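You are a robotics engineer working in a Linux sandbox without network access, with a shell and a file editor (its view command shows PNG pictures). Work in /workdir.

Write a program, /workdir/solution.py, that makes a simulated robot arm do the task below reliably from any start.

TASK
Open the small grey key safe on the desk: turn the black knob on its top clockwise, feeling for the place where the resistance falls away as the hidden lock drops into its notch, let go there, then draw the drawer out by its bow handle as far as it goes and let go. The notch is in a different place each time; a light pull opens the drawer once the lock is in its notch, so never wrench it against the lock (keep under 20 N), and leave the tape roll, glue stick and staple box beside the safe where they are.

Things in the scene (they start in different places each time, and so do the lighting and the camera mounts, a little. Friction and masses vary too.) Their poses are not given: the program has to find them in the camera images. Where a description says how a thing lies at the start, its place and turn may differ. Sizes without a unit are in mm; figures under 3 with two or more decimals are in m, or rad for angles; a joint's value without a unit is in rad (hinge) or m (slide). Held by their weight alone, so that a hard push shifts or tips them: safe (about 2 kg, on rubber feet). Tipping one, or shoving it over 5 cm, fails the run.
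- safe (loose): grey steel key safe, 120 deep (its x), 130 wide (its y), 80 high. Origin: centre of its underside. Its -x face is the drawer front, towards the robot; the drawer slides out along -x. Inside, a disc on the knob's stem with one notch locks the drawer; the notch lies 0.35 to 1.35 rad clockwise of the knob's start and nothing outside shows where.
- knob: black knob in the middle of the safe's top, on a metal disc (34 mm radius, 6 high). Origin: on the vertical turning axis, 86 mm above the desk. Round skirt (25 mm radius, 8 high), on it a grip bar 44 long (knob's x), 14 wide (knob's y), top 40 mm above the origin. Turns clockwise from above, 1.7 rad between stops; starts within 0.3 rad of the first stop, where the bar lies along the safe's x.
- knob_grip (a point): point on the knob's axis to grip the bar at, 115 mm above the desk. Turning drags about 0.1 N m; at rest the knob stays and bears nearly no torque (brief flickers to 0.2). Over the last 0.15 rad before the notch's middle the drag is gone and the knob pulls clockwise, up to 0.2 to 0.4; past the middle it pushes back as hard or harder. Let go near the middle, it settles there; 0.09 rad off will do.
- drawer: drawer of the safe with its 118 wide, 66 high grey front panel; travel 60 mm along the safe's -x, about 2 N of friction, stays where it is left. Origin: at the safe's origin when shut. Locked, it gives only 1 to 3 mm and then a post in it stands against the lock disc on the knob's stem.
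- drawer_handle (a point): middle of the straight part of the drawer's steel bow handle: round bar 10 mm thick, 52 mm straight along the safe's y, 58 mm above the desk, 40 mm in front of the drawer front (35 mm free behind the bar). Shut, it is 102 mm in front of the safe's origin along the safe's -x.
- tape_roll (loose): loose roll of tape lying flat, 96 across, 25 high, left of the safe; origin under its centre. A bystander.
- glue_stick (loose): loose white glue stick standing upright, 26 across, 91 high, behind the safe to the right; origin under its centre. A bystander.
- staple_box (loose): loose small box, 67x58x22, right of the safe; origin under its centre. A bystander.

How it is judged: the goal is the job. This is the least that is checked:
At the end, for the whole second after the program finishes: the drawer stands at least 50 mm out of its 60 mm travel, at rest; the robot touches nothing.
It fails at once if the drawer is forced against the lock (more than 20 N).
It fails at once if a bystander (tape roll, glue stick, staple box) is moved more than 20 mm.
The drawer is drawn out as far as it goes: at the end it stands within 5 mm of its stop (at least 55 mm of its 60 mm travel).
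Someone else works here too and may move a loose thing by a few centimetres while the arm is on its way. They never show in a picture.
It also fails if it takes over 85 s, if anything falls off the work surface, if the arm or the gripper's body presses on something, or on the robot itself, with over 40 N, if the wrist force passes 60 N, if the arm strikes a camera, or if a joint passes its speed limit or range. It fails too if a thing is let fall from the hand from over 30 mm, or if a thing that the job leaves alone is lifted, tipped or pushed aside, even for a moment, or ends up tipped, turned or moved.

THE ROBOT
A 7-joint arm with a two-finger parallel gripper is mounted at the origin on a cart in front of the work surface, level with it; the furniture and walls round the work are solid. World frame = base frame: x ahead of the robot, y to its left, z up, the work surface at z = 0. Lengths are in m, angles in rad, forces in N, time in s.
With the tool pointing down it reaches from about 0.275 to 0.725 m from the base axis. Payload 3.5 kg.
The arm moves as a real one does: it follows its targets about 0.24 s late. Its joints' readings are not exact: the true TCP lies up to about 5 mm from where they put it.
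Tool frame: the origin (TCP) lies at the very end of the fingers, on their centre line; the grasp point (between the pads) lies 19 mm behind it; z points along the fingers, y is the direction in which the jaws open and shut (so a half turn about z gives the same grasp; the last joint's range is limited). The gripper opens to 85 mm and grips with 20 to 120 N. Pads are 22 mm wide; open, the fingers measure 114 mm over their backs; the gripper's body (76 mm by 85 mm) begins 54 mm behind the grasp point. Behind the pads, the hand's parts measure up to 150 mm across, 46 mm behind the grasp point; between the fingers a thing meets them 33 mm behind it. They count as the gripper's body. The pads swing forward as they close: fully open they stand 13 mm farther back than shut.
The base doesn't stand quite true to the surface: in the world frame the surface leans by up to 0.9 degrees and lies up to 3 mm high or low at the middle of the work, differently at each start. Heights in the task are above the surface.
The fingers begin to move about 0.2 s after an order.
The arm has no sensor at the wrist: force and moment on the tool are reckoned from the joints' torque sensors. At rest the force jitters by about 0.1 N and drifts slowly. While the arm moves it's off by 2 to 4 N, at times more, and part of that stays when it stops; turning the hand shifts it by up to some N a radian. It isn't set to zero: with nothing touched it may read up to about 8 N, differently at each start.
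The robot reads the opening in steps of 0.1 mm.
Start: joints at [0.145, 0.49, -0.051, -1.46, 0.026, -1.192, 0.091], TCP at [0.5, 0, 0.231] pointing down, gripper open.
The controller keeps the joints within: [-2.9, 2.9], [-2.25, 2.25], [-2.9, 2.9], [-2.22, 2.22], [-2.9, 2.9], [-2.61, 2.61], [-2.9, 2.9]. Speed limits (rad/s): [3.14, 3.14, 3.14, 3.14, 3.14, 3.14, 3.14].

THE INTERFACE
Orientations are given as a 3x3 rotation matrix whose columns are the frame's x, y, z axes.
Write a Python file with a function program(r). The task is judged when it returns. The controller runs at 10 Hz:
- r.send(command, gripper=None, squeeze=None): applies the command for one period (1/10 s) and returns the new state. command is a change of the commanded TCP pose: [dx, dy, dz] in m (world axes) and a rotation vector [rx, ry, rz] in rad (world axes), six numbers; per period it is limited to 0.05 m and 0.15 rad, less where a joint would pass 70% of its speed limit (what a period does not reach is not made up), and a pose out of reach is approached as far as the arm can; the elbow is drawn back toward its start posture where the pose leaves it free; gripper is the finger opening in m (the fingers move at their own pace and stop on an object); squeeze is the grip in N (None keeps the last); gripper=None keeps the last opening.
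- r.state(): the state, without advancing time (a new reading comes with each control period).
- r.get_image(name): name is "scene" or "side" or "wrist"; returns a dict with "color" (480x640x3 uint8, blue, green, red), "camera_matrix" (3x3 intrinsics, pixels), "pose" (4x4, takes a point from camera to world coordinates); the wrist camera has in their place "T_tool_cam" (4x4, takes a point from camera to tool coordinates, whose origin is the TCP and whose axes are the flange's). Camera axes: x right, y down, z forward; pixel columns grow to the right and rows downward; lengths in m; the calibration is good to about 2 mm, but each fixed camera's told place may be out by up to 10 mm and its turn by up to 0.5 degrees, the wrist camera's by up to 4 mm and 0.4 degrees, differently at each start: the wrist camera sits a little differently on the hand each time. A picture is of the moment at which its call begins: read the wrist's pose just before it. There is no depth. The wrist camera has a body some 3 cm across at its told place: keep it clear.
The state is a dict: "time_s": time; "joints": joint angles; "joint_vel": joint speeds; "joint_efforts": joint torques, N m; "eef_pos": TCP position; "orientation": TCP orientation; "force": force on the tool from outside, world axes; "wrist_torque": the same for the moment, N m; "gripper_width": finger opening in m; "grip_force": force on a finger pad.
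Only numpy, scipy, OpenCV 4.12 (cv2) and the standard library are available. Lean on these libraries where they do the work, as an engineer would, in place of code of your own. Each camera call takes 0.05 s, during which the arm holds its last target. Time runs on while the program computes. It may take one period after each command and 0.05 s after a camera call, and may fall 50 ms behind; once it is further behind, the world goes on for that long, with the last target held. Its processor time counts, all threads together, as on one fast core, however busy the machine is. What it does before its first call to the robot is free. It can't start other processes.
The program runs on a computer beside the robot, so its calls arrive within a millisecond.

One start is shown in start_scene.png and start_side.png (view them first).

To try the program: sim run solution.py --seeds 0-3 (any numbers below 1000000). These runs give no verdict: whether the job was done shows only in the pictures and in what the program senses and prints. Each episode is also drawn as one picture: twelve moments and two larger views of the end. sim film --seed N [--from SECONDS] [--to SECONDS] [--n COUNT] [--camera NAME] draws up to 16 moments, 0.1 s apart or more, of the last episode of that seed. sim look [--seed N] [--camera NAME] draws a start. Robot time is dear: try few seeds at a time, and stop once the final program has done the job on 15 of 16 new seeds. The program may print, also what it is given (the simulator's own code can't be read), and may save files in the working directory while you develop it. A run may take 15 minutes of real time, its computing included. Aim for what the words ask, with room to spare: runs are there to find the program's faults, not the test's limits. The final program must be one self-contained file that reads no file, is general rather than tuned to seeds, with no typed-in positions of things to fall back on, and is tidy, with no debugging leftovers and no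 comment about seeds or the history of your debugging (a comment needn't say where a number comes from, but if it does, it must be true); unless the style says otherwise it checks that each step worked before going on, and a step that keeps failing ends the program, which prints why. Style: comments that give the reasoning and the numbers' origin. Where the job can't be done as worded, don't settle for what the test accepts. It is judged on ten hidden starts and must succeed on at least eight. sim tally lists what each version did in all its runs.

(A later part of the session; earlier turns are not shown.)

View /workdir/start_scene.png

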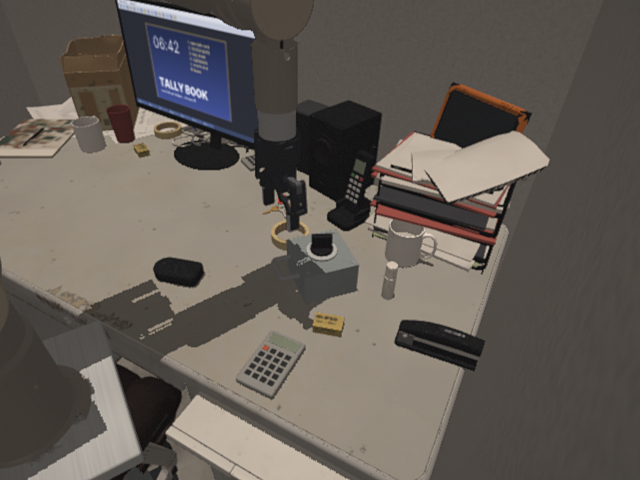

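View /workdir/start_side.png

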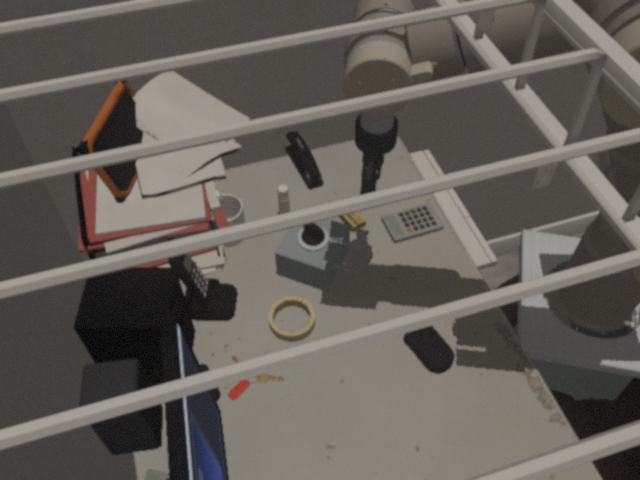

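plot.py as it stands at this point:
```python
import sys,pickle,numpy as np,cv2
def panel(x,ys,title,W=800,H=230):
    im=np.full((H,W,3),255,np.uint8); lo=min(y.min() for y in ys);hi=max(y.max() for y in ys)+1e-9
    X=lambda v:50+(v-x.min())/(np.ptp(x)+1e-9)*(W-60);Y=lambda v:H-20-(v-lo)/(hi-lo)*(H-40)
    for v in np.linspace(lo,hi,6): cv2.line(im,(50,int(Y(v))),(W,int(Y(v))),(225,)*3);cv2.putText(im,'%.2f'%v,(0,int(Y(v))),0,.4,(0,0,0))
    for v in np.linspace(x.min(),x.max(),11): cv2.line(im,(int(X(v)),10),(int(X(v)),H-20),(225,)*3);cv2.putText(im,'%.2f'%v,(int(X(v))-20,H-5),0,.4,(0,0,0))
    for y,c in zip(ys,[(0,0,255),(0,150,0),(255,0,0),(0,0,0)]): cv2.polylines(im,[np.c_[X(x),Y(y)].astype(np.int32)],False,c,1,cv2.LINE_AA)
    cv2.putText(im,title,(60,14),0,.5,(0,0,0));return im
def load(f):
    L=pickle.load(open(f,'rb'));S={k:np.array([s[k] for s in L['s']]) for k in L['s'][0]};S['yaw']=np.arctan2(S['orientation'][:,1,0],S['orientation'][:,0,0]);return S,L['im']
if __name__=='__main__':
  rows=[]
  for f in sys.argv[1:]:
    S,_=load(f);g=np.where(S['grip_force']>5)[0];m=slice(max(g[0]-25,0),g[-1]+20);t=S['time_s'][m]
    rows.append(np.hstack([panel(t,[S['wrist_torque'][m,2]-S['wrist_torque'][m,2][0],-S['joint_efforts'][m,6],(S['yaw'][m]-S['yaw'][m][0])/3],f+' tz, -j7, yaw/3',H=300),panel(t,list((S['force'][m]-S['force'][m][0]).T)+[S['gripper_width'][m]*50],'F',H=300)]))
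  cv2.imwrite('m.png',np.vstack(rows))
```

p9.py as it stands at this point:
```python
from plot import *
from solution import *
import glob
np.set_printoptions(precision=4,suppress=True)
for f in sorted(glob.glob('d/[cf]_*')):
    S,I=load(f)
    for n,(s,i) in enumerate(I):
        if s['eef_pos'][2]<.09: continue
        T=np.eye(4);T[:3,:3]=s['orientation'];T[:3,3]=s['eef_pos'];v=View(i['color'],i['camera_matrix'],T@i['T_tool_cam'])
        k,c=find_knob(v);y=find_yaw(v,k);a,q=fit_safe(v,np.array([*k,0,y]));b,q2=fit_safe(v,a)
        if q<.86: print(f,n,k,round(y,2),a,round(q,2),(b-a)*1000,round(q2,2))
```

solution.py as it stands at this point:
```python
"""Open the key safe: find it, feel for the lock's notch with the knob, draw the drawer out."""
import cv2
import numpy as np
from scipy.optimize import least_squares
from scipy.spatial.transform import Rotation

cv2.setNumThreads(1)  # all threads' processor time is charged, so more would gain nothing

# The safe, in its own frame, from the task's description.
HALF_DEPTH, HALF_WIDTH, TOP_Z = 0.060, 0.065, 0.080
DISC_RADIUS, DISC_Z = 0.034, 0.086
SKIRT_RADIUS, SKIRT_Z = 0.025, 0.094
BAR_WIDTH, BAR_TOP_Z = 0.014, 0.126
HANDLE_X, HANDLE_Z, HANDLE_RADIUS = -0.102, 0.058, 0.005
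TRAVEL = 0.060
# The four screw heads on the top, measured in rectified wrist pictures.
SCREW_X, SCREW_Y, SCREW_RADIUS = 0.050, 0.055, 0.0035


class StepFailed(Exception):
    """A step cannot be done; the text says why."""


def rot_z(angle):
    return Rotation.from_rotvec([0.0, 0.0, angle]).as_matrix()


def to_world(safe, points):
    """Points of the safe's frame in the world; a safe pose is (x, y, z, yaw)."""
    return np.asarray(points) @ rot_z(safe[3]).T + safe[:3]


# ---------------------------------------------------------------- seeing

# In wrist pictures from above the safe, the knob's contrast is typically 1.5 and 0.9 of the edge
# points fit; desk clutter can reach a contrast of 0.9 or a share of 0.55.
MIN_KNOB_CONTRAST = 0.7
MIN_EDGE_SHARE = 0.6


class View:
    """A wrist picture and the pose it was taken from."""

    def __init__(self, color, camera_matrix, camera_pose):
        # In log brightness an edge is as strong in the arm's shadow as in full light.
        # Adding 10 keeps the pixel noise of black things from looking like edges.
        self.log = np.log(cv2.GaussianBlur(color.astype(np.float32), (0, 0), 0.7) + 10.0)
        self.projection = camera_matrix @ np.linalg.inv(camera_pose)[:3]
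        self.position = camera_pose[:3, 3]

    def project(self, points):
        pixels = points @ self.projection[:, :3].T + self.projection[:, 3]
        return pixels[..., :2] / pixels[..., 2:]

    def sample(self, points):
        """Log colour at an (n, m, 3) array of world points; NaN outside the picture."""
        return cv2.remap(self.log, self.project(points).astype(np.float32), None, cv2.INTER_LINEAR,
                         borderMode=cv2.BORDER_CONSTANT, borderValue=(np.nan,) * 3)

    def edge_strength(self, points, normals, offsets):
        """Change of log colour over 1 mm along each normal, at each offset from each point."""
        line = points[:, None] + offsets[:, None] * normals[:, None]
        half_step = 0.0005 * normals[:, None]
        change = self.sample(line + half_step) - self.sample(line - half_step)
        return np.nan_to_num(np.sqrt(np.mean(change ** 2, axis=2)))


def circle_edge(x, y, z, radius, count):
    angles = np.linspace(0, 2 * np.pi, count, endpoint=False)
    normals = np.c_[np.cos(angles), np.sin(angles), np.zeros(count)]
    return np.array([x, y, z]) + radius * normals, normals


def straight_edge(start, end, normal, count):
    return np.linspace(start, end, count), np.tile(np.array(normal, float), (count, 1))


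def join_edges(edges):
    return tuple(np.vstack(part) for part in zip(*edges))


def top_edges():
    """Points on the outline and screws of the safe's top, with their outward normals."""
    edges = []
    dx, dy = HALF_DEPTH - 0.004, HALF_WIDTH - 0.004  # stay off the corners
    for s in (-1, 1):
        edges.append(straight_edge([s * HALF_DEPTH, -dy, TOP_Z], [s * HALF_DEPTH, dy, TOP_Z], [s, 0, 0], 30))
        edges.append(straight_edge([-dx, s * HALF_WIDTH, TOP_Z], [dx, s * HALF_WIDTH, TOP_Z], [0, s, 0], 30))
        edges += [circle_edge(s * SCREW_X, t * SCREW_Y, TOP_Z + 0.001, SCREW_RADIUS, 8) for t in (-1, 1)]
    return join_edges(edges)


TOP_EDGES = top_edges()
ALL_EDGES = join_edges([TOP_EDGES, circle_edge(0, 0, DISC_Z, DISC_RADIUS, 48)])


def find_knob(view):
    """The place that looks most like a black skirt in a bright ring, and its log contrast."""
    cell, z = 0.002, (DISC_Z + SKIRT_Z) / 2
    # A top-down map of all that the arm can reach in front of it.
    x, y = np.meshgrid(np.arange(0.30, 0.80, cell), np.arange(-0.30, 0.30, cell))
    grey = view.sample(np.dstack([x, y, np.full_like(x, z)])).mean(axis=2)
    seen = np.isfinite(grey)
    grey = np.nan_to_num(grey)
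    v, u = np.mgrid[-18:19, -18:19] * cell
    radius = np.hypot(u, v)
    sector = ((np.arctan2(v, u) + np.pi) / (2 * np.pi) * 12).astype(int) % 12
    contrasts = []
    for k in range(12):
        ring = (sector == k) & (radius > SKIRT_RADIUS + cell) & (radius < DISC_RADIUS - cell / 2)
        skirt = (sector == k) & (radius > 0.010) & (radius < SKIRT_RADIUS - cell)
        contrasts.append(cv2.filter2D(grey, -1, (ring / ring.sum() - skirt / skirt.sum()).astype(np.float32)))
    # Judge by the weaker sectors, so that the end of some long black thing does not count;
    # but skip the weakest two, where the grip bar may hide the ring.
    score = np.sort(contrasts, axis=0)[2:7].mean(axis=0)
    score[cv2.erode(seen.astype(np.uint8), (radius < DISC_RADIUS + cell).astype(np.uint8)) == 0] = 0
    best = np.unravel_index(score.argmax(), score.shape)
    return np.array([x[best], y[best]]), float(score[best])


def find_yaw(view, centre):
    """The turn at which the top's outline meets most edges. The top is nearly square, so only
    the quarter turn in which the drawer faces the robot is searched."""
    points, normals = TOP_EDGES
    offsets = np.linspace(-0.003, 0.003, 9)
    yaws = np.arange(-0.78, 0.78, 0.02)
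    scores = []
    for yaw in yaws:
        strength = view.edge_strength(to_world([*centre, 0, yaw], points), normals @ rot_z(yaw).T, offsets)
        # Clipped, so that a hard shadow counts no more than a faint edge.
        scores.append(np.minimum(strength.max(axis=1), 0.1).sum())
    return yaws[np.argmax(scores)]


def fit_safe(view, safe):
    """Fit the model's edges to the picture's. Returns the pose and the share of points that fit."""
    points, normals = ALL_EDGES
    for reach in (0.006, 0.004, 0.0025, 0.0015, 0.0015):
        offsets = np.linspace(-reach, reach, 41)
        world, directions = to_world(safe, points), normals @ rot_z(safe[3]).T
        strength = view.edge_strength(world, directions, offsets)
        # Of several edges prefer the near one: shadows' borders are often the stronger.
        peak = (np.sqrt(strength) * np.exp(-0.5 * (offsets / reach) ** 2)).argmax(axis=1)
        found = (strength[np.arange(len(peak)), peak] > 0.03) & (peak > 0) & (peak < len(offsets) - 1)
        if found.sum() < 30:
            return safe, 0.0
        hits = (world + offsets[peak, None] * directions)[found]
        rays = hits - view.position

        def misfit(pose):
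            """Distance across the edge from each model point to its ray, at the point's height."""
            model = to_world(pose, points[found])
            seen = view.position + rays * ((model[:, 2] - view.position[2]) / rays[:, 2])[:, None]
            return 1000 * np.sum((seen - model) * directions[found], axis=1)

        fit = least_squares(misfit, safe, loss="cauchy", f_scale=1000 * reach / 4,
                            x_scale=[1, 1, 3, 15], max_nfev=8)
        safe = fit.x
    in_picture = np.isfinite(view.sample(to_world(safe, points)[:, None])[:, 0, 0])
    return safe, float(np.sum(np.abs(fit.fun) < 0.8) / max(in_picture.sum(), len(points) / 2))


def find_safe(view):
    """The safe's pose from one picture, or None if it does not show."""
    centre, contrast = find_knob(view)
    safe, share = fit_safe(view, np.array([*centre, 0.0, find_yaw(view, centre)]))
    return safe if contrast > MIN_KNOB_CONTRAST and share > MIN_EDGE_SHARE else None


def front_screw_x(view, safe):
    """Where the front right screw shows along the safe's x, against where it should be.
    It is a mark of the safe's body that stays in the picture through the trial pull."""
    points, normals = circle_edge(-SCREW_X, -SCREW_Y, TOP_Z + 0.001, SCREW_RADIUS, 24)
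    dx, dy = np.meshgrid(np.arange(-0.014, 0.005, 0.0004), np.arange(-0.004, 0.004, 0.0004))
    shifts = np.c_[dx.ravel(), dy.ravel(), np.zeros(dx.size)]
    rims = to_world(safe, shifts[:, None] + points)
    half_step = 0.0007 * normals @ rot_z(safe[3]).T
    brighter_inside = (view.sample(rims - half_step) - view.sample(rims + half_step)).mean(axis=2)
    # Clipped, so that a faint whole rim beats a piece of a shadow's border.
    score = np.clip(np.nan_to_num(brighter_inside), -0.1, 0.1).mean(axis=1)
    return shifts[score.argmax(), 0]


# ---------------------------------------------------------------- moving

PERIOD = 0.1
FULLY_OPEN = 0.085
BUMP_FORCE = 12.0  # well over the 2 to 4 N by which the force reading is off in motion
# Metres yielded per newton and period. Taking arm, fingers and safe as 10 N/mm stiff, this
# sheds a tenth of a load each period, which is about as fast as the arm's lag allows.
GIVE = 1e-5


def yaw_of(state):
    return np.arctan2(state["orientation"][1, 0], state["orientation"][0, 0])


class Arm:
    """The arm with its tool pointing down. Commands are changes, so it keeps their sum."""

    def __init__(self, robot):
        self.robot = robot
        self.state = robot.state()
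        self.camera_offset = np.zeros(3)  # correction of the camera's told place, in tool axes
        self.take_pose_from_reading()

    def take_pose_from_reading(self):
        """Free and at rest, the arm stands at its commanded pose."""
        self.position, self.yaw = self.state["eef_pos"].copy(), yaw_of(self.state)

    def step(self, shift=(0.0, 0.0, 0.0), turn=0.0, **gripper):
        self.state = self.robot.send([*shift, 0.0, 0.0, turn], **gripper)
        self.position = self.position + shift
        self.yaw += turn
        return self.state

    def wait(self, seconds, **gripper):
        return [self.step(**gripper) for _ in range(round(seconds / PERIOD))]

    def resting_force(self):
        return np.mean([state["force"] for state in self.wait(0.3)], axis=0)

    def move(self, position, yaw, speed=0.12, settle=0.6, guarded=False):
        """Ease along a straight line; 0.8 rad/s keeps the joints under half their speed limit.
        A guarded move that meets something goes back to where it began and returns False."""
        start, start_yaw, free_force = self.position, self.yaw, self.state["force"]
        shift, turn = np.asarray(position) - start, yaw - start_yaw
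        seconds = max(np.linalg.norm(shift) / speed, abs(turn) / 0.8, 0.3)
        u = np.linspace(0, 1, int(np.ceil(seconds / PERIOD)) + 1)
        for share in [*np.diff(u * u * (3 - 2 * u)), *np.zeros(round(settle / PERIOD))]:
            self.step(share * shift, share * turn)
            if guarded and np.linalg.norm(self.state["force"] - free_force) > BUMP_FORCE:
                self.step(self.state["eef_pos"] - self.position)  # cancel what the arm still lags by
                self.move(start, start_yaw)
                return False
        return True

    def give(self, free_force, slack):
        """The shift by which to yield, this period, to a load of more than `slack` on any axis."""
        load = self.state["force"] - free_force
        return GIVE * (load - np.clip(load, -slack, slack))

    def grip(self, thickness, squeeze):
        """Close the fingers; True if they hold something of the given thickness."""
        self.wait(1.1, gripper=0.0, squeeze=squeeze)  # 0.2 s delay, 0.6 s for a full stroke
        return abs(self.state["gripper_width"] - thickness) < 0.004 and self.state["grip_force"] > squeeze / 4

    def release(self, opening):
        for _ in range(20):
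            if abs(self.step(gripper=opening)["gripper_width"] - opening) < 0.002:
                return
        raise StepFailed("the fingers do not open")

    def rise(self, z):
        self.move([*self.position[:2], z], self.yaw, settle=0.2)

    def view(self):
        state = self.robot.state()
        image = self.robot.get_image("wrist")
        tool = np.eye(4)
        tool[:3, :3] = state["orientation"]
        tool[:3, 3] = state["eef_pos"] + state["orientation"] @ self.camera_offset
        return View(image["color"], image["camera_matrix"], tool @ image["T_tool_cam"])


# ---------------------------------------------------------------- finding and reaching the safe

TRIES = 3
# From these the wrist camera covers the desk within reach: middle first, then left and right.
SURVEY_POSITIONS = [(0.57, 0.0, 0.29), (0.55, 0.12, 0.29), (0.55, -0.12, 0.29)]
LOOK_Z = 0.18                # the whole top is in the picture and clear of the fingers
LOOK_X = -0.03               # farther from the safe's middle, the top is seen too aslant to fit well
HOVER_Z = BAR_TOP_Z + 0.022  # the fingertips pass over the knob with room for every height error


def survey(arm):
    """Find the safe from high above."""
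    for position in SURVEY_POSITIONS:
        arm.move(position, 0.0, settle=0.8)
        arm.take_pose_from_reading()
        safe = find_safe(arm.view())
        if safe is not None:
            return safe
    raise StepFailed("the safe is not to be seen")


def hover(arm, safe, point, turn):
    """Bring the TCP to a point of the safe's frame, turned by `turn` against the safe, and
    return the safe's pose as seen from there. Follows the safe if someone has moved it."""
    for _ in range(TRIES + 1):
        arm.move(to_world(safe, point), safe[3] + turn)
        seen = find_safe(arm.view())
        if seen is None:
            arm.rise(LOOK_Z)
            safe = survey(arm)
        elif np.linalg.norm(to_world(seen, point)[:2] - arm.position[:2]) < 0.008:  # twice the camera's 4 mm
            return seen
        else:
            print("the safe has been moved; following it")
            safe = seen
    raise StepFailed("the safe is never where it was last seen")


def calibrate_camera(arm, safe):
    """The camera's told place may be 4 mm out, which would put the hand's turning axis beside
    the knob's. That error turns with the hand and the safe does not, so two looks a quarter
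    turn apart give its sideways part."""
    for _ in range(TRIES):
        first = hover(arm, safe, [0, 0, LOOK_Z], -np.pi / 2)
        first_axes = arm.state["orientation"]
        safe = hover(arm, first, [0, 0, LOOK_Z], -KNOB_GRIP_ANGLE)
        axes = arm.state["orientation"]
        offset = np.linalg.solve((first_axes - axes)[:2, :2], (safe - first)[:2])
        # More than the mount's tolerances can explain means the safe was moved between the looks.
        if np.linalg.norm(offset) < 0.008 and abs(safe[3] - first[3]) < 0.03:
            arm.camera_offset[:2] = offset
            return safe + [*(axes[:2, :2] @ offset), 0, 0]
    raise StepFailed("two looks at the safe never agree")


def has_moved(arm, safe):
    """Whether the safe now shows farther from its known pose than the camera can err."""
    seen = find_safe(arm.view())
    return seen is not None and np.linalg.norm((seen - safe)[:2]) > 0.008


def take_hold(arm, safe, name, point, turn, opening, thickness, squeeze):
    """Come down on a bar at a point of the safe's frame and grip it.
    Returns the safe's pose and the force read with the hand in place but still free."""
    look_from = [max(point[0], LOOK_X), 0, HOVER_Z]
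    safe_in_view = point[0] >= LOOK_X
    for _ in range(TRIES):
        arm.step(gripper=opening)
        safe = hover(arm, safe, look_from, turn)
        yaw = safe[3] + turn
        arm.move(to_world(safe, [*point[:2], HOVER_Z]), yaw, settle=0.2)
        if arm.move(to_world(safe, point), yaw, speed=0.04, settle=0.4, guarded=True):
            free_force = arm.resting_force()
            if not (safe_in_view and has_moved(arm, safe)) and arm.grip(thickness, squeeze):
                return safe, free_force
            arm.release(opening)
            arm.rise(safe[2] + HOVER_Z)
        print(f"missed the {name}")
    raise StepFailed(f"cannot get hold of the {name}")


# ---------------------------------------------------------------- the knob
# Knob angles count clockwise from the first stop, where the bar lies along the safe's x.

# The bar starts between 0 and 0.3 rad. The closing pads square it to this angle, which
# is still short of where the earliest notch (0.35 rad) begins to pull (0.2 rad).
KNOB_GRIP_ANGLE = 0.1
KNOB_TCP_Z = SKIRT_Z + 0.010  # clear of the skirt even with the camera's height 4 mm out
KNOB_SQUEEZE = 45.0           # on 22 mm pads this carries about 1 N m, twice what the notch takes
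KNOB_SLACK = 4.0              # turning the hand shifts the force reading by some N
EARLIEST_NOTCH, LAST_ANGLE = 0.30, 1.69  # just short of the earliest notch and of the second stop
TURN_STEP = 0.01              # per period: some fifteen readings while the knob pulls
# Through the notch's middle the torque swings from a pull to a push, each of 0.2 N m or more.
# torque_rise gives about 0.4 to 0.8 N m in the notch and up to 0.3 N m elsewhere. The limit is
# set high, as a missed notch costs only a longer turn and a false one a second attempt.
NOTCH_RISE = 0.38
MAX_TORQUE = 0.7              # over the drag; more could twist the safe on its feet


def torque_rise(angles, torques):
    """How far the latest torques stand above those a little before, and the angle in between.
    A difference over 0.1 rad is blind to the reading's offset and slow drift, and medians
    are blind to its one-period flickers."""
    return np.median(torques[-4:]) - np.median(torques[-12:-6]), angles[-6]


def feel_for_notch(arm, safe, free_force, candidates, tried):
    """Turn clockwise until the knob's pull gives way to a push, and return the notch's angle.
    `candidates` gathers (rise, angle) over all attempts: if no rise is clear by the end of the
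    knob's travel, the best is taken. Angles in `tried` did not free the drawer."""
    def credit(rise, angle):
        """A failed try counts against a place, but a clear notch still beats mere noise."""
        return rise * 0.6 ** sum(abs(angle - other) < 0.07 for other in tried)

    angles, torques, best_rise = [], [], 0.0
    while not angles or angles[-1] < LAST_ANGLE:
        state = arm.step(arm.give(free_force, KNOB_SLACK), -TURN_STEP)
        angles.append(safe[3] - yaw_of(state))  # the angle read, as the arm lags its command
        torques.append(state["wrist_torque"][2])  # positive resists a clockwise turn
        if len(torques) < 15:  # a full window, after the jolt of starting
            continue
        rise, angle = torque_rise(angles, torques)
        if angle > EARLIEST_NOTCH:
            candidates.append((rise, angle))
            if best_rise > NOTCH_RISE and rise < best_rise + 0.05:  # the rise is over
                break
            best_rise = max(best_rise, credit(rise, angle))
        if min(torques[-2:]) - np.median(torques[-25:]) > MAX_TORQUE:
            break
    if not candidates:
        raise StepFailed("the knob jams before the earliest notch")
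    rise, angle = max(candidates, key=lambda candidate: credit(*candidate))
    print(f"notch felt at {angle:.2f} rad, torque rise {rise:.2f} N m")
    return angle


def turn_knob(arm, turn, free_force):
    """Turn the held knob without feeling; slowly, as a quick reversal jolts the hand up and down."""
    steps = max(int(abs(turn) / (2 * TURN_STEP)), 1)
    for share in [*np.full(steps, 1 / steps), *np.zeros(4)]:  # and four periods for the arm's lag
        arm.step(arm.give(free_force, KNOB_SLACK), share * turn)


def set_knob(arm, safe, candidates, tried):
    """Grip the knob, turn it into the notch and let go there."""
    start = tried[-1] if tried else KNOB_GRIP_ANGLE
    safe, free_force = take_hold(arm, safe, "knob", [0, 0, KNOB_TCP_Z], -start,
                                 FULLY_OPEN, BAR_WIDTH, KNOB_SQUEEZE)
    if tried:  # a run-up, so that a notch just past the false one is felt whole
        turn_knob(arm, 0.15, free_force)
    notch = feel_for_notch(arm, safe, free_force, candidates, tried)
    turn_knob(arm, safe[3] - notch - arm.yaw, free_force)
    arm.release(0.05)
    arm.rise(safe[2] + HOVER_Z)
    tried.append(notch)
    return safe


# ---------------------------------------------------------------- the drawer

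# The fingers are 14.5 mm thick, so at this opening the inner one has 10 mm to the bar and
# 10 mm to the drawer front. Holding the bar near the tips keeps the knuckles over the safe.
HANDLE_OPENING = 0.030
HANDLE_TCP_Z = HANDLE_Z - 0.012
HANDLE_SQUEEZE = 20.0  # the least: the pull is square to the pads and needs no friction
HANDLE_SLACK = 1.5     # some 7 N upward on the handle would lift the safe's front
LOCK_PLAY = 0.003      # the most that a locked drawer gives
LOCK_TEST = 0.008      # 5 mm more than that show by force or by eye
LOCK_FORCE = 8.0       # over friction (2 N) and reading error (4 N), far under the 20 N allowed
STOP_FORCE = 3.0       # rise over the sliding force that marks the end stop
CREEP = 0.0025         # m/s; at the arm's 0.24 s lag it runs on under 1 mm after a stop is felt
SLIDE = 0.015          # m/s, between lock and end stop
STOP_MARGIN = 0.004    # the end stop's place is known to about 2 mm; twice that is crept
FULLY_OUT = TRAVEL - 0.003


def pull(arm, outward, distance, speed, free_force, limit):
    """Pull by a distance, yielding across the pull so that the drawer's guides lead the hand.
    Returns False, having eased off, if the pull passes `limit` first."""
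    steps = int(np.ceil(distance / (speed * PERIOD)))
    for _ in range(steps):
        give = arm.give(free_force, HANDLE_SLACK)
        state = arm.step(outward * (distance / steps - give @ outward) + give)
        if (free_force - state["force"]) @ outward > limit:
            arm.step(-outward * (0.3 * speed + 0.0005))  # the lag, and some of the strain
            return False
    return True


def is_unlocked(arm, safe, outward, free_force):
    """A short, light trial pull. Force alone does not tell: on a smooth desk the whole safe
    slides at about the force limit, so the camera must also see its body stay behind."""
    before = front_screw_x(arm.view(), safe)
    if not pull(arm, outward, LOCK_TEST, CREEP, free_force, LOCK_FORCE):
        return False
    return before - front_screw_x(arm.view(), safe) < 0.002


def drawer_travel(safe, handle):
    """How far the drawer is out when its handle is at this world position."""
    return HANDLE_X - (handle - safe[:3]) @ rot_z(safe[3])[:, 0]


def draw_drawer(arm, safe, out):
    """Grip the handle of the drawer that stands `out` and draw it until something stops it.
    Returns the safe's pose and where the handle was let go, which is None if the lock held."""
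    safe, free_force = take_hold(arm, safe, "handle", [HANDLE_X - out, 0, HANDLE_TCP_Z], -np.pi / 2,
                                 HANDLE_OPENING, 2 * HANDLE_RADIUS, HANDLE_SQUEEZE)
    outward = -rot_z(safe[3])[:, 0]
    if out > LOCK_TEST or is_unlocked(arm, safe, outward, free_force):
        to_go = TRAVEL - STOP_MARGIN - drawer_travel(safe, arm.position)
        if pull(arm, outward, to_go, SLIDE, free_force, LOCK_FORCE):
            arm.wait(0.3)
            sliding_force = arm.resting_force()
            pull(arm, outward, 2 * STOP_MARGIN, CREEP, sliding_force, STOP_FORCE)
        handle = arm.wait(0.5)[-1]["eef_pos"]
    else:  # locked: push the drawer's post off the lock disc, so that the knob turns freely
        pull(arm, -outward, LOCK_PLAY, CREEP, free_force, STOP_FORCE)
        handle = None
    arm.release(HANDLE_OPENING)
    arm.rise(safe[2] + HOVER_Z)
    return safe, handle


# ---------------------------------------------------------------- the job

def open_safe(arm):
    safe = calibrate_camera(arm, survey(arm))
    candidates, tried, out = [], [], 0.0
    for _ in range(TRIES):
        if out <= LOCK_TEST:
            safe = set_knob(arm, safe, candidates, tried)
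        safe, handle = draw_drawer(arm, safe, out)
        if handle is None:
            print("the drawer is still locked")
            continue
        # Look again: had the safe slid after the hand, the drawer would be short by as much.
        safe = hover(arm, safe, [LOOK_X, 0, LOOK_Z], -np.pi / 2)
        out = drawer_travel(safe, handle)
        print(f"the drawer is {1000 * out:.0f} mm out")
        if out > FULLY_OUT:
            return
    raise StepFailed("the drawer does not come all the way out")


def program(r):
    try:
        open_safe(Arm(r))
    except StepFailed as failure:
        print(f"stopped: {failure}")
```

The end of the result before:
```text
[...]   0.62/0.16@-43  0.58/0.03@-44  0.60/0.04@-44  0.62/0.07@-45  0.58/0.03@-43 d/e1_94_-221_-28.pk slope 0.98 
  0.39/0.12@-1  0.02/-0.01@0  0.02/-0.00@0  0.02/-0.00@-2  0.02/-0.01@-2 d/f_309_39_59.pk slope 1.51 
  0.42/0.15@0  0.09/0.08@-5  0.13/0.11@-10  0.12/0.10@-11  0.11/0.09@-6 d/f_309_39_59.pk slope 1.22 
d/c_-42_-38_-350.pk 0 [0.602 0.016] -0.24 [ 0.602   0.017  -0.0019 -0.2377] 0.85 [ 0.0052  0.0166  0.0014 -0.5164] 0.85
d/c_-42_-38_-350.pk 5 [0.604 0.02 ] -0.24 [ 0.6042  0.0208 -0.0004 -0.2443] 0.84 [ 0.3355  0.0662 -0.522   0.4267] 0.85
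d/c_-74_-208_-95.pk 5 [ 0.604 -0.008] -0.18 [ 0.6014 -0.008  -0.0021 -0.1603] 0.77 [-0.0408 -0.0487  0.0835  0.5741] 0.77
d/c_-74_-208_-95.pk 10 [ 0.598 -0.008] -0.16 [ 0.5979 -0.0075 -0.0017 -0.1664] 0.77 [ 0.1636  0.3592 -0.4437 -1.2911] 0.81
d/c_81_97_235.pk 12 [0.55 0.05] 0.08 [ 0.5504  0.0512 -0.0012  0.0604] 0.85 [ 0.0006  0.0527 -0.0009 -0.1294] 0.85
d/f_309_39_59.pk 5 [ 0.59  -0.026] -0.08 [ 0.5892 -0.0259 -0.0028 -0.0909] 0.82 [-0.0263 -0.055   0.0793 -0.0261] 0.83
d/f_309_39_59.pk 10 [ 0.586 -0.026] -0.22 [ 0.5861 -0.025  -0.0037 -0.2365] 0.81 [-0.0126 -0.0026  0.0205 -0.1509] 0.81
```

```bash
cd /workdir; cat > p9.py <<'E'
from plot import *
import solution as so
from solution import *
import glob
from multiprocessing import Pool
np.set_printoptions(precision=4,suppress=True)
def job(f):
    rng=np.random.default_rng(0);out=[]
    S,I=load(f)
    for n,(s,i) in enumerate(I):
        if s['eef_pos'][2]<.09 or s['grip_force']>1: continue
        R=[]
        for t in range(5):
            d=rng.uniform(-1,1,3)*[.003,.003,.005]
            T=np.eye(4);T[:3,:3]=s['orientation'];T[:3,3]=s['eef_pos']+d;v=View(i['color'],i['camera_matrix'],T@i['T_tool_cam'])
            a=find_safe(v); R.append(np.full(4,np.nan) if a is None else a-[*d,0])
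        R=np.array(R);e=np.abs(R-np.nanmedian(R,0)).max(0)*1000
        out.append((f,n,round(s['gripper_width'],3),e))
    return out
if __name__=='__main__':
  o=sum(Pool(4).map(job,sorted(glob.glob('d/[bcf]_*')+glob.glob('d/e1*'))),[])
  bad=[x for x in o if not (x[3]<[1,1,2,12]).all()]
  print(len(o),len(bad)); [print(*b) for b in bad]
E
python3 p9.py 2>/dev/null
```

```text
94 1
d/f_309_39_59.pk 10 0.03 [nan nan nan nan]
```

```bash
cd /workdir; cat > p10.py <<'E'
from plot import *
from solution import *
np.set_printoptions(precision=4,suppress=True)
S,I=load('d/f_309_39_59.pk');s,i=I[10];rng=np.random.default_rng(0)
for t in range(12):
    d=rng.uniform(-1,1,3)*[.003,.003,.005]
    T=np.eye(4);T[:3,:3]=s['orientation'];T[:3,3]=s['eef_pos']+d;v=View(i['color'],i['camera_matrix'],T@i['T_tool_cam'])
    k,c=find_knob(v);y=find_yaw(v,k);a,q=fit_safe(v,np.array([*k,0,y]));print(d,k-d[:2],round(c,2),round(y,2),a-[*d,0],round(q,2))
E
python3 p10.py
```

```text
[ 0.0008 -0.0014 -0.0046] [ 0.5832 -0.0286] 1.12 -0.24 [ 0.5827 -0.0287  0.0025 -0.2323] 0.61
[-0.0029  0.0019  0.0041] [ 0.5869 -0.0259] 1.21 -0.24 [ 0.5861 -0.025  -0.0038 -0.2368] 0.82
[0.0006 0.0014 0.0004] [ 0.5854 -0.0254] 1.2 -0.22 [ 0.5861 -0.025  -0.0038 -0.2368] 0.82
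[ 0.0026  0.0019 -0.005 ] [ 0.5834 -0.0279] 1.15 -0.22 [ 0.5827 -0.0287  0.0025 -0.2322] 0.6
[ 0.0021 -0.0028  0.0023] [ 0.5859 -0.0252] 1.21 -0.22 [ 0.5861 -0.025  -0.0038 -0.237 ] 0.82
[-0.0019  0.0022  0.0004] [ 0.5859 -0.0262] 1.21 -0.22 [ 0.5861 -0.025  -0.0037 -0.237 ] 0.81
[-0.0012 -0.0005 -0.0047] [ 0.5852 -0.0275] 1.14 -0.24 [ 0.5828 -0.0286  0.0024 -0.2318] 0.62
[-0.0023  0.001   0.0015] [ 0.5863 -0.025 ] 1.2 -0.22 [ 0.5861 -0.025  -0.0037 -0.2365] 0.82
[ 0.0007 -0.0007  0.005 ] [ 0.5853 -0.0233] 1.21 -0.24 [ 0.586  -0.025  -0.0036 -0.2368] 0.81
[0.0029 0.0011 0.0015] [ 0.5851 -0.0251] 1.21 -0.24 [ 0.586  -0.025  -0.0036 -0.2365] 0.81
[ 0.0011 -0.0007 -0.0036] [ 0.5849 -0.0273] 1.18 -0.24 [ 0.5858 -0.0251 -0.0032 -0.2373] 0.8
[ 0.0013  0.0002 -0.0019] [ 0.5847 -0.0262] 1.18 -0.24 [ 0.5857 -0.0251 -0.0031 -0.2376] 0.8
```

```bash
cd /workdir; python3 - <<'E'
s=open('solution.py').read()
def rep(a,b):
    global s
    assert s.count(a)==1,a
    s=s.replace(a,b)
rep('''    safe, share = fit_safe(view, np.array([*centre, 0.0, find_yaw(view, centre)]))
''','''    yaw = find_yaw(view, centre)
    # Desk, arm and camera together can put the height 10 mm out, and a fit begun that far off
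    # may settle on the safe's lower edges. So begin at three heights along the line of sight.
    sight = (centre - view.position[:2]) / (KNOB_MAP_Z - view.position[2])
    fits = [fit_safe(view, np.array([*(centre + z * sight), z, yaw])) for z in (-0.006, 0.0, 0.006)]
    safe, share = max(fits, key=lambda fit: fit[1])
''')
rep('''    cell, z = 0.002, (DISC_Z + SKIRT_Z) / 2
''','''    cell = 0.002
''')
rep("np.full_like(x, z)","np.full_like(x, KNOB_MAP_Z)")
rep("MIN_EDGE_SHARE = 0.6\n","MIN_EDGE_SHARE = 0.65\nKNOB_MAP_Z = (DISC_Z + SKIRT_Z) / 2  # the height at which the skirt's outline meets the disc\n")
rep('''    def give(self, free_force, slack):
        """The shift by which to yield, this period, to a load of more than `slack` on any axis."""
        load = self.state["force"] - free_force
        return GIVE * (load - np.clip(load, -slack, slack))
''','''    def give(self, free_force, slack):
        """The shift by which to yield, this period, to a load beyond `slack`, which is the
        (sideways, downward) force that the hand may put on the safe. Lifting is hardly borne
        at all: it takes the weight off the safe's feet, which alone hold it in place."""
        sideways, downward = slack
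        load = self.state["force"] - free_force
        return GIVE * (load - np.clip(load, [-sideways, -sideways, -1.0], [sideways, sideways, downward]))
''')
rep('''        arm.step(gripper=opening)
        safe = hover(arm, safe, look_from, turn)
        yaw = safe[3] + turn
        arm.move(to_world(safe, [*point[:2], HOVER_Z]), yaw, settle=0.2)
''','''        arm.step(gripper=FULLY_OPEN)  # fingers out of the picture's middle
        safe = hover(arm, safe, look_from, turn)
        yaw = safe[3] + turn
        arm.step(gripper=opening)
        arm.move(to_world(safe, [*point[:2], HOVER_Z]), yaw, settle=0.0)
        arm.open_to(opening)
''')
s=s.replace("arm.release(","arm.open_to(").replace("def release(","def open_to(")
rep('"the fingers do not open"','"the fingers do not reach their opening"')
rep("KNOB_SLACK = 4.0              # turning the hand shifts the force reading by some N","KNOB_SLACK = (4.0, 15.0)      # turning shifts the force reading by some N; pressing steadies the safe")
a=s.index("# Through the notch's middle");b=s.index("def torque_rise")
s=s[:a]+'''# The torque reading can wander by as much as the notch gives. The wrist servo is a far quieter
# gauge: at a steady speed it lags by a fixed angle plus 9 mrad for each N m that resists it
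# (fitted against the torque reading).
WRIST_STIFFNESS = 110.0       # N m/rad
# Through the notch's middle the torque swings from a pull to a push, each of 0.2 N m or more.
# torque_rise gives about 0.35 to 0.65 N m there and up to 0.2 N m elsewhere.
NOTCH_RISE = 0.28
MAX_TORQUE = 0.6              # over the drag; more could twist the safe on its feet


'''+s[b:]
rep('''    A difference over 0.1 rad is blind to the reading's offset and slow drift, and medians
    are blind to its one-period flickers."""
    return np.median(torques[-4:]) - np.median(torques[-12:-6]), angles[-6]''','''    The difference is blind to the servo's fixed lag, the medians to the knob's brief flickers."""
    return np.median(torques[-4:]) - np.median(torques[-11:-6]), angles[-6]''')
rep('''torques.append(state["wrist_torque"][2])  # positive resists a clockwise turn
        if len(torques) < 15:  # a full window, after the jolt of starting''','''torques.append(WRIST_STIFFNESS * (yaw_of(state) - arm.yaw))  # positive resists the turn
        if len(torques) < 17:  # a full window, after the six periods in which the lag builds up''')
rep("HANDLE_SLACK = 1.5     # some 7 N upward on the handle would lift the safe's front\n","")
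rep("HANDLE_SQUEEZE = 20.0 ","HANDLE_SLACK = (1.5, 5.0)  # some 9 N down on the drawn-out handle would rock the 2 kg safe\nHANDLE_SQUEEZE = 20.0 ")
rep('''        # Look again: had''','''        arm.step(gripper=FULLY_OPEN)
        # Look again: had''')
open('solution.py','w').write(s)
E
python3 p9.py 2>/dev/null; cat solution.py hook.py | sed 's/TAG/g/' | sed "s/; print('   see'.*; return s,q/; return s,q/" > dev.py; sim run dev.py --seeds 206,13,4,3
cat > p11.py <<'E'
from plot import *
rows=[]
for f in sys.argv[1:]:
    S,I=load(f);m=(S['grip_force']>5)&(S['gripper_width']>.012)&(np.abs(S['cmd'][:,5]+.01)<1e-9);g=np.where(m)[0];e=(S['yaw']-np.cumsum(S['cmd'][:,5]))*110
    k=slice(g[0]-20,None);t=S['time_s'][k]
    rows.append(np.hstack([panel(-S['yaw'][g[5:]],[e[g[5:]]],f,W=500,H=240),panel(t,list((S['force'][k]-S['force'][g[0]-13]).T)+[S['grip_force'][k]/5],'F',W=900,H=240),cv2.resize(I[-1][1]['color'],(320,240))]))
cv2.imwrite('m.png',np.vstack(rows))
E
python3 p11.py d/g_*
```

View /workdir/m.png

```text
94 0
seed 206: ran (45.48 s, 0.63 s of it while the program computed)
  peaks (forces smoothed over 0.04 s; joint_speed as a share of its limit): {'wrist_N': 15.04, 'joint_speed': 0.34}
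  printed:
    notch felt at 1.07 rad, torque rise 0.55 N m
       screw -0.8
       screw -0.8
    the drawer is 60 mm out
    log d/g_309_39_59.pk
seed 13: ran (43.79 s, 0.54 s of it while the program computed)
  peaks (forces smoothed over 0.04 s; joint_speed as a share of its limit): {'wrist_N': 14.9, 'joint_speed': 0.37}
  printed:
    notch felt at 0.72 rad, torque rise 0.61 N m
       screw 0.8
       screw 0.8
    the drawer is 61 mm out
    log d/g_-265_435_92.pk
seed 4: ran (48.21 s, 0.56 s of it while the program computed)
  peaks (forces smoothed over 0.04 s; joint_speed as a share of its limit): {'wrist_N': 15.18, 'joint_speed': 0.34}
  printed:
    notch felt at 1.31 rad, torque rise 0.60 N m
       screw -0.0
       screw -0.0
    the drawer is 61 mm out
    log d/g_-432_-161_-67.pk
seed 3: ran (47.64 s, 0.59 s of it while the program computed)
  peaks (forces smoothed over 0.04 s; joint_speed as a share of its limit): {'wrist_N': 15.63, 'joint_speed': 0.36}
  printed:
    notch felt at 1.34 rad, torque rise 0.56 N m
       screw -1.6
       screw -1.6
    the drawer is 60 mm out
    log d/g_81_97_235.pk
seed 3 drawn, picture: /workdir/pics/film_36_3.png
seed 4 drawn, picture: /workdir/pics/film_36_4.png
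seed 13 drawn, picture: /workdir/pics/film_36_13.png
seed 206 drawn, picture: /workdir/pics/film_36_206.png
4 run
```

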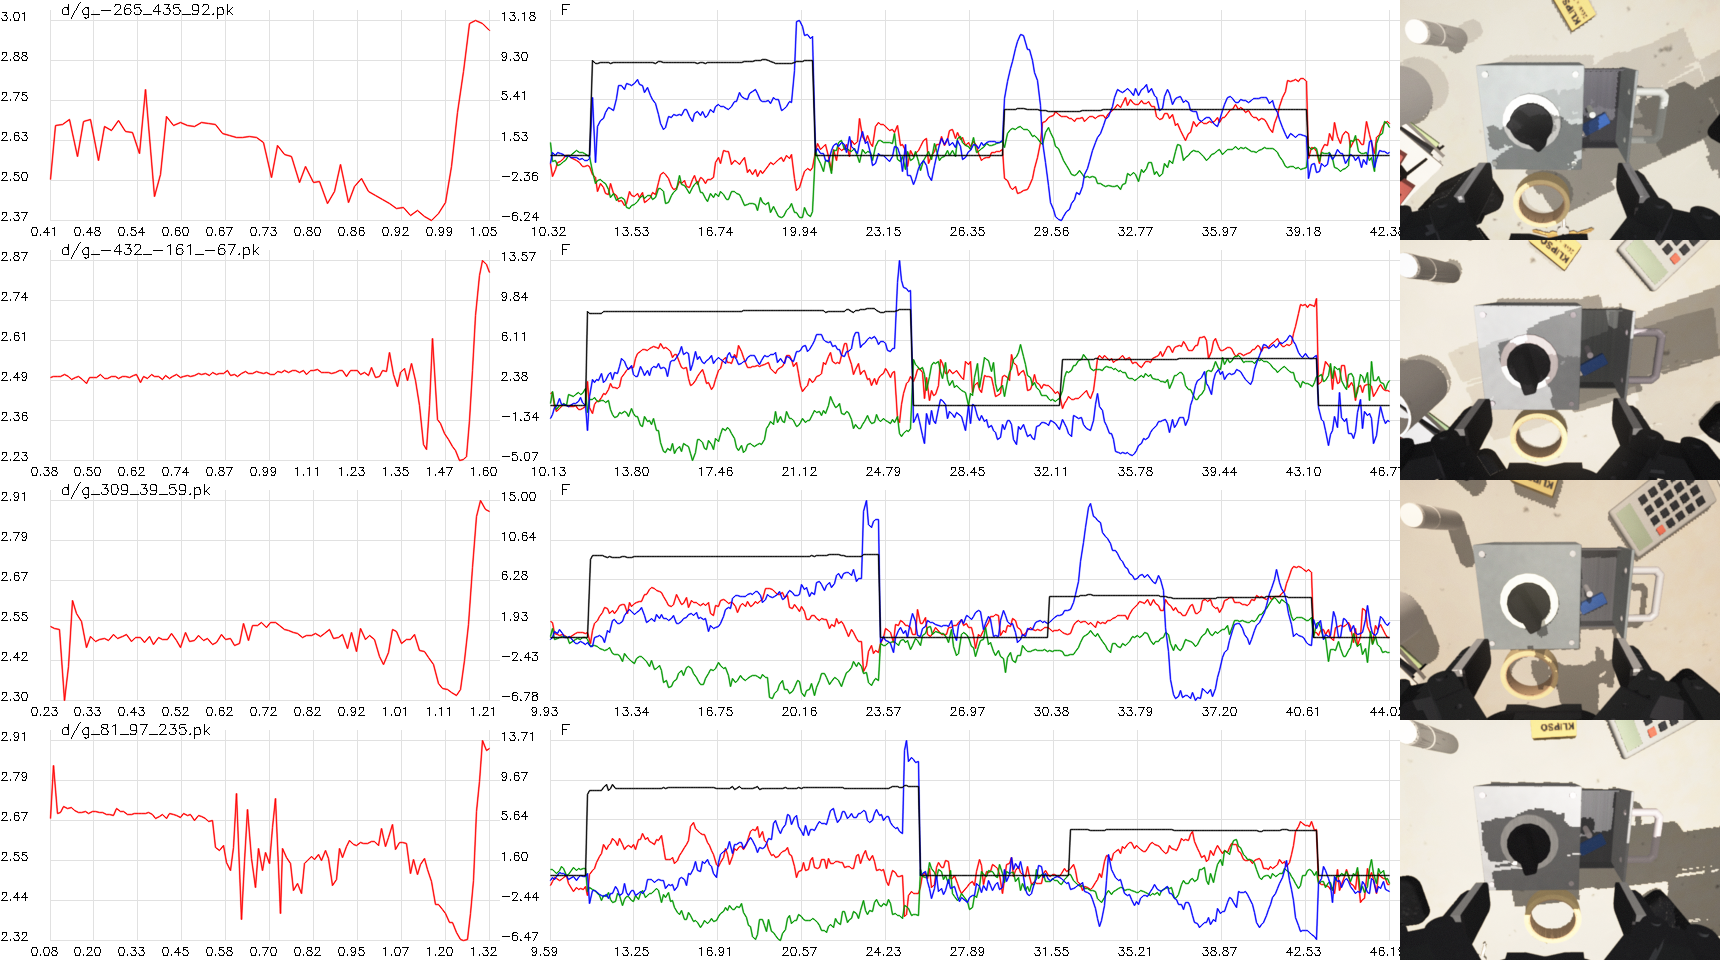

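```bash
cd /workdir; python3 - <<'E'
import re
s=open('solution.py').read()
a=s.index("HANDLE_SLACK = (");b=s.index("FULLY_OUT =")
blk=s[a:b].splitlines()
blk=[l.split('#',1)[0].rstrip().ljust(27)+'#'+l.split('#',1)[1] for l in blk]
s=s[:a]+'\n'.join(blk)+'\n'+s[b:]
s=s.replace("FULLY_OUT = TRAVEL - 0.003\n","FULLY_OUT = TRAVEL - 0.003  # the 5 mm allowed, less the 2 mm to which the travel is known\n")
s=s.replace('''Lifting is hardly borne
        at all: it takes''','''A lift is yielded to from
        1 N on: it takes''')
s=s.replace('''"""Open the key safe: find it, feel for the lock's notch with the knob, draw the drawer out."""''','''"""Open the key safe.

The wrist camera finds the safe by fitting its known edges. The hand grips the knob from above,
turns it clockwise until the knob's pull gives way to a push, and lets go in that notch. It then
tries the handle lightly and, if the drawer comes, draws it to its stop; if not, it feels on.
Units are m, rad, N and s.
"""''')
open('solution.py','w').write(s)
E
sed -n '/- the knob/,$p' solution.py; awk 'length>112' solution.py
cat > moved.py <<'E'
_cal=calibrate_camera
def calibrate_camera(arm,safe):
    return _cal(arm,safe+[.02,-.025,0,.1])+[-.025,.02,0,-.1]
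E
cat solution.py hook.py false.py moved.py| sed 's/TAG/h/' | sed "s/; print('   see'.*; return s,q/; return s,q/" > dev.py; sim run dev.py --seeds 206,2
```

```text
# ---------------------------------------------------------------- the knob
# Knob angles count clockwise from the first stop, where the bar lies along the safe's x.

# The bar starts between 0 and 0.3 rad. The closing pads square it to this angle, which
# is still short of where the earliest notch (0.35 rad) begins to pull (0.2 rad).
KNOB_GRIP_ANGLE = 0.1
KNOB_TCP_Z = SKIRT_Z + 0.010  # clear of the skirt even with the camera's height 4 mm out
KNOB_SQUEEZE = 45.0           # on 22 mm pads this carries about 1 N m, twice what the notch takes
KNOB_SLACK = (4.0, 15.0)      # turning shifts the force reading by some N; pressing steadies the safe
EARLIEST_NOTCH, LAST_ANGLE = 0.30, 1.69  # just short of the earliest notch and of the second stop
TURN_STEP = 0.01              # per period: some fifteen readings while the knob pulls
# The torque reading can wander by as much as the notch gives. The wrist servo is a far quieter
# gauge: at a steady speed it lags by a fixed angle plus 9 mrad for each N m that resists it
# (fitted against the torque reading).
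WRIST_STIFFNESS = 110.0       # N m/rad
# Through the notch's middle the torque swings from a pull to a push, each of 0.2 N m or more.
# torque_rise gives about 0.35 to 0.65 N m there and up to 0.2 N m elsewhere.
NOTCH_RISE = 0.28
MAX_TORQUE = 0.6              # over the drag; more could twist the safe on its feet


def torque_rise(angles, torques):
    """How far the latest torques stand above those a little before, and the angle in between.
    The difference is blind to the servo's fixed lag, the medians to the knob's brief flickers."""
    return np.median(torques[-4:]) - np.median(torques[-11:-6]), angles[-6]


def feel_for_notch(arm, safe, free_force, candidates, tried):
    """Turn clockwise until the knob's pull gives way to a push, and return the notch's angle.
    `candidates` gathers (rise, angle) over all attempts: if no rise is clear by the end of the
    knob's travel, the best is taken. Angles in `tried` did not free the drawer."""
    def credit(rise, angle):
        """A failed try counts against a place, but a clear notch still beats mere noise."""
        return rise * 0.6 ** sum(abs(angle - other) < 0.07 for other in tried)

    angles, torques, best_rise = [], [], 0.0
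    while not angles or angles[-1] < LAST_ANGLE:
        state = arm.step(arm.give(free_force, KNOB_SLACK), -TURN_STEP)
        angles.append(safe[3] - yaw_of(state))  # the angle read, as the arm lags its command
        torques.append(WRIST_STIFFNESS * (yaw_of(state) - arm.yaw))  # positive resists the turn
        if len(torques) < 17:  # a full window, after the six periods in which the lag builds up
            continue
        rise, angle = torque_rise(angles, torques)
        if angle > EARLIEST_NOTCH:
            candidates.append((rise, angle))
            if best_rise > NOTCH_RISE and rise < best_rise + 0.05:  # the rise is over
                break
            best_rise = max(best_rise, credit(rise, angle))
        if min(torques[-2:]) - np.median(torques[-25:]) > MAX_TORQUE:
            break
    if not candidates:
        raise StepFailed("the knob jams before the earliest notch")
    rise, angle = max(candidates, key=lambda candidate: credit(*candidate))
    print(f"notch felt at {angle:.2f} rad, torque rise {rise:.2f} N m")
    return angle


def turn_knob(arm, turn, free_force):
    """Turn the held knob without feeling; slowly, as a quick reversal jolts the hand up and down."""
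    steps = max(int(abs(turn) / (2 * TURN_STEP)), 1)
    for share in [*np.full(steps, 1 / steps), *np.zeros(4)]:  # and four periods for the arm's lag
        arm.step(arm.give(free_force, KNOB_SLACK), share * turn)


def set_knob(arm, safe, candidates, tried):
    """Grip the knob, turn it into the notch and let go there."""
    start = tried[-1] if tried else KNOB_GRIP_ANGLE
    safe, free_force = take_hold(arm, safe, "knob", [0, 0, KNOB_TCP_Z], -start,
                                 FULLY_OPEN, BAR_WIDTH, KNOB_SQUEEZE)
    if tried:  # a run-up, so that a notch just past the false one is felt whole
        turn_knob(arm, 0.15, free_force)
    notch = feel_for_notch(arm, safe, free_force, candidates, tried)
    turn_knob(arm, safe[3] - notch - arm.yaw, free_force)
    arm.open_to(0.05)
    arm.rise(safe[2] + HOVER_Z)
    tried.append(notch)
    return safe


# ---------------------------------------------------------------- the drawer

# The fingers are 14.5 mm thick, so at this opening the inner one has 10 mm to the bar and
# 10 mm to the drawer front. Holding the bar near the tips keeps the knuckles over the safe.
HANDLE_OPENING = 0.030
HANDLE_TCP_Z = HANDLE_Z - 0.012
HANDLE_SLACK = (1.5, 5.0)  # some 9 N down on the drawn-out handle would rock the 2 kg safe
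HANDLE_SQUEEZE = 20.0      # the least: the pull is square to the pads and needs no friction
LOCK_PLAY = 0.003          # the most that a locked drawer gives
LOCK_TEST = 0.008          # 5 mm more than that show by force or by eye
LOCK_FORCE = 8.0           # over friction (2 N) and reading error (4 N), far under the 20 N allowed
STOP_FORCE = 3.0           # rise over the sliding force that marks the end stop
CREEP = 0.0025             # m/s; at the arm's 0.24 s lag it runs on under 1 mm after a stop is felt
SLIDE = 0.015              # m/s, between lock and end stop
STOP_MARGIN = 0.004        # the end stop's place is known to about 2 mm; twice that is crept
FULLY_OUT = TRAVEL - 0.003  # the 5 mm allowed, less the 2 mm to which the travel is known


def pull(arm, outward, distance, speed, free_force, limit):
    """Pull by a distance, yielding across the pull so that the drawer's guides lead the hand.
    Returns False, having eased off, if the pull passes `limit` first."""
    steps = int(np.ceil(distance / (speed * PERIOD)))
    for _ in range(steps):
        give = arm.give(free_force, HANDLE_SLACK)
        state = arm.step(outward * (distance / steps - give @ outward) + give)
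        if (free_force - state["force"]) @ outward > limit:
            arm.step(-outward * (0.3 * speed + 0.0005))  # the lag, and some of the strain
            return False
    return True


def is_unlocked(arm, safe, outward, free_force):
    """A short, light trial pull. Force alone does not tell: on a smooth desk the whole safe
    slides at about the force limit, so the camera must also see its body stay behind."""
    before = front_screw_x(arm.view(), safe)
    if not pull(arm, outward, LOCK_TEST, CREEP, free_force, LOCK_FORCE):
        return False
    return before - front_screw_x(arm.view(), safe) < 0.002


def drawer_travel(safe, handle):
    """How far the drawer is out when its handle is at this world position."""
    return HANDLE_X - (handle - safe[:3]) @ rot_z(safe[3])[:, 0]


def draw_drawer(arm, safe, out):
    """Grip the handle of the drawer that stands `out` and draw it until something stops it.
    Returns the safe's pose and where the handle was let go, which is None if the lock held."""
    safe, free_force = take_hold(arm, safe, "handle", [HANDLE_X - out, 0, HANDLE_TCP_Z], -np.pi / 2,
                                 HANDLE_OPENING, 2 * HANDLE_RADIUS, HANDLE_SQUEEZE)
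    outward = -rot_z(safe[3])[:, 0]
    if out > LOCK_TEST or is_unlocked(arm, safe, outward, free_force):
        to_go = TRAVEL - STOP_MARGIN - drawer_travel(safe, arm.position)
        if pull(arm, outward, to_go, SLIDE, free_force, LOCK_FORCE):
            arm.wait(0.3)
            sliding_force = arm.resting_force()
            pull(arm, outward, 2 * STOP_MARGIN, CREEP, sliding_force, STOP_FORCE)
        handle = arm.wait(0.5)[-1]["eef_pos"]
    else:  # locked: push the drawer's post off the lock disc, so that the knob turns freely
        pull(arm, -outward, LOCK_PLAY, CREEP, free_force, STOP_FORCE)
        handle = None
    arm.open_to(HANDLE_OPENING)
    arm.rise(safe[2] + HOVER_Z)
    return safe, handle


# ---------------------------------------------------------------- the job

def open_safe(arm):
    safe = calibrate_camera(arm, survey(arm))
    candidates, tried, out = [], [], 0.0
    for _ in range(TRIES):
        if out <= LOCK_TEST:
            safe = set_knob(arm, safe, candidates, tried)
        safe, handle = draw_drawer(arm, safe, out)
        if handle is None:
            print("the drawer is still locked")
            continue
        arm.step(gripper=FULLY_OPEN)
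        # Look again: had the safe slid after the hand, the drawer would be short by as much.
        safe = hover(arm, safe, [LOOK_X, 0, LOOK_Z], -np.pi / 2)
        out = drawer_travel(safe, handle)
        print(f"the drawer is {1000 * out:.0f} mm out")
        if out > FULLY_OUT:
            return
    raise StepFailed("the drawer does not come all the way out")


def program(r):
    try:
        open_safe(Arm(r))
    except StepFailed as failure:
        print(f"stopped: {failure}")
seed 206: ran (69.48 s, 0.98 s of it while the program computed)
  peaks (forces smoothed over 0.04 s; joint_speed as a share of its limit): {'wrist_N': 15.05, 'joint_speed': 0.33}
  printed:
    the safe has been moved; following it
    the safe has been moved; following it
       screw -0.4
       screw -3.6
    the drawer is still locked
    notch felt at 1.07 rad, torque rise 0.57 N m
       screw -1.2
       screw -1.2
    the drawer is 60 mm out
    log d/h_309_39_59.pk
seed 2: ran (69.77 s, 0.92 s of it while the program computed)
  peaks (forces smoothed over 0.04 s; joint_speed as a share of its limit): {'wrist_N': 18.96, 'joint_speed': 0.34}
  printed:
    the safe has been moved; following it
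    the safe has been moved; following it
       screw 0.4
    the drawer is still locked
    notch felt at 1.01 rad, torque rise 0.58 N m
       screw -0.0
       screw -0.0
    the drawer is 60 mm out
    log d/h_-42_-38_-350.pk
seed 2 drawn, picture: /workdir/pics/film_38_2.png
seed 206 drawn, picture: /workdir/pics/film_38_206.png
2 run
```

```bash
cd /workdir; sed -i 's/^FULLY_OUT = TRAVEL - 0.003  #/\n# The 5 mm short that is allowed, less the 2 mm to which the travel is known.\nFULLY_OUT = TRAVEL - 0.003 #DEL/; s/ #DEL.*//' solution.py; grep -n -B3 -A1 ^FULLY_OUT solution.py; sim run solution.py --seeds 300-307 | grep -v drawn
```

```text
457-STOP_MARGIN = 0.004        # the end stop's place is known to about 2 mm; twice that is crept
458-
459-# The 5 mm short that is allowed, less the 2 mm to which the travel is known.
460:FULLY_OUT = TRAVEL - 0.003
461-
seed 300: ran (45.98 s, 0.53 s of it while the program computed)
  peaks (forces smoothed over 0.04 s; joint_speed as a share of its limit): {'wrist_N': 15.23, 'joint_speed': 0.36}
  printed:
    notch felt at 1.08 rad, torque rise 0.61 N m
    the drawer is 60 mm out
seed 301: ran (47.33 s, 0.58 s of it while the program computed)
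  peaks (forces smoothed over 0.04 s; joint_speed as a share of its limit): {'wrist_N': 14.87, 'joint_speed': 0.37}
  printed:
    notch felt at 1.21 rad, torque rise 0.60 N m
    the drawer is 61 mm out
seed 302: ran (45.43 s, 0.57 s of it while the program computed)
  peaks (forces smoothed over 0.04 s; joint_speed as a share of its limit): {'wrist_N': 14.61, 'joint_speed': 0.37}
  printed:
    notch felt at 1.09 rad, torque rise 0.60 N m
    the drawer is 60 mm out
seed 303: ran (45.83 s, 0.48 s of it while the program computed)
  peaks (forces smoothed over 0.04 s; joint_speed as a share of its limit): {'wrist_N': 13.35, 'joint_speed': 0.35}
  printed:
    notch felt at 1.10 rad, torque rise 0.56 N m
    the drawer is 60 mm out
seed 304: ran (46.2 s, 0.65 s of it while the program computed)
  peaks (forces smoothed over 0.04 s; joint_speed as a share of its limit): {'wrist_N': 11.78, 'joint_speed': 0.34}
  printed:
    notch felt at 1.09 rad, torque rise 0.61 N m
    the drawer is 60 mm out
seed 305: ran (44.2 s, 0.55 s of it while the program computed)
  peaks (forces smoothed over 0.04 s; joint_speed as a share of its limit): {'wrist_N': 14.47, 'joint_speed': 0.36}
  printed:
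    notch felt at 0.93 rad, torque rise 0.58 N m
    the drawer is 60 mm out
seed 306: ran (42.59 s, 0.64 s of it while the program computed)
  peaks (forces smoothed over 0.04 s; joint_speed as a share of its limit): {'wrist_N': 11.47, 'joint_speed': 0.33}
  printed:
    notch felt at 0.74 rad, torque rise 0.59 N m
    the drawer is 60 mm out
seed 307: ran (41.92 s, 0.57 s of it while the program computed)
  peaks (forces smoothed over 0.04 s; joint_speed as a share of its limit): {'wrist_N': 11.92, 'joint_speed': 0.41}
  printed:
    notch felt at 0.69 rad, torque rise 0.54 N m
    the drawer is 60 mm out
8 run
```

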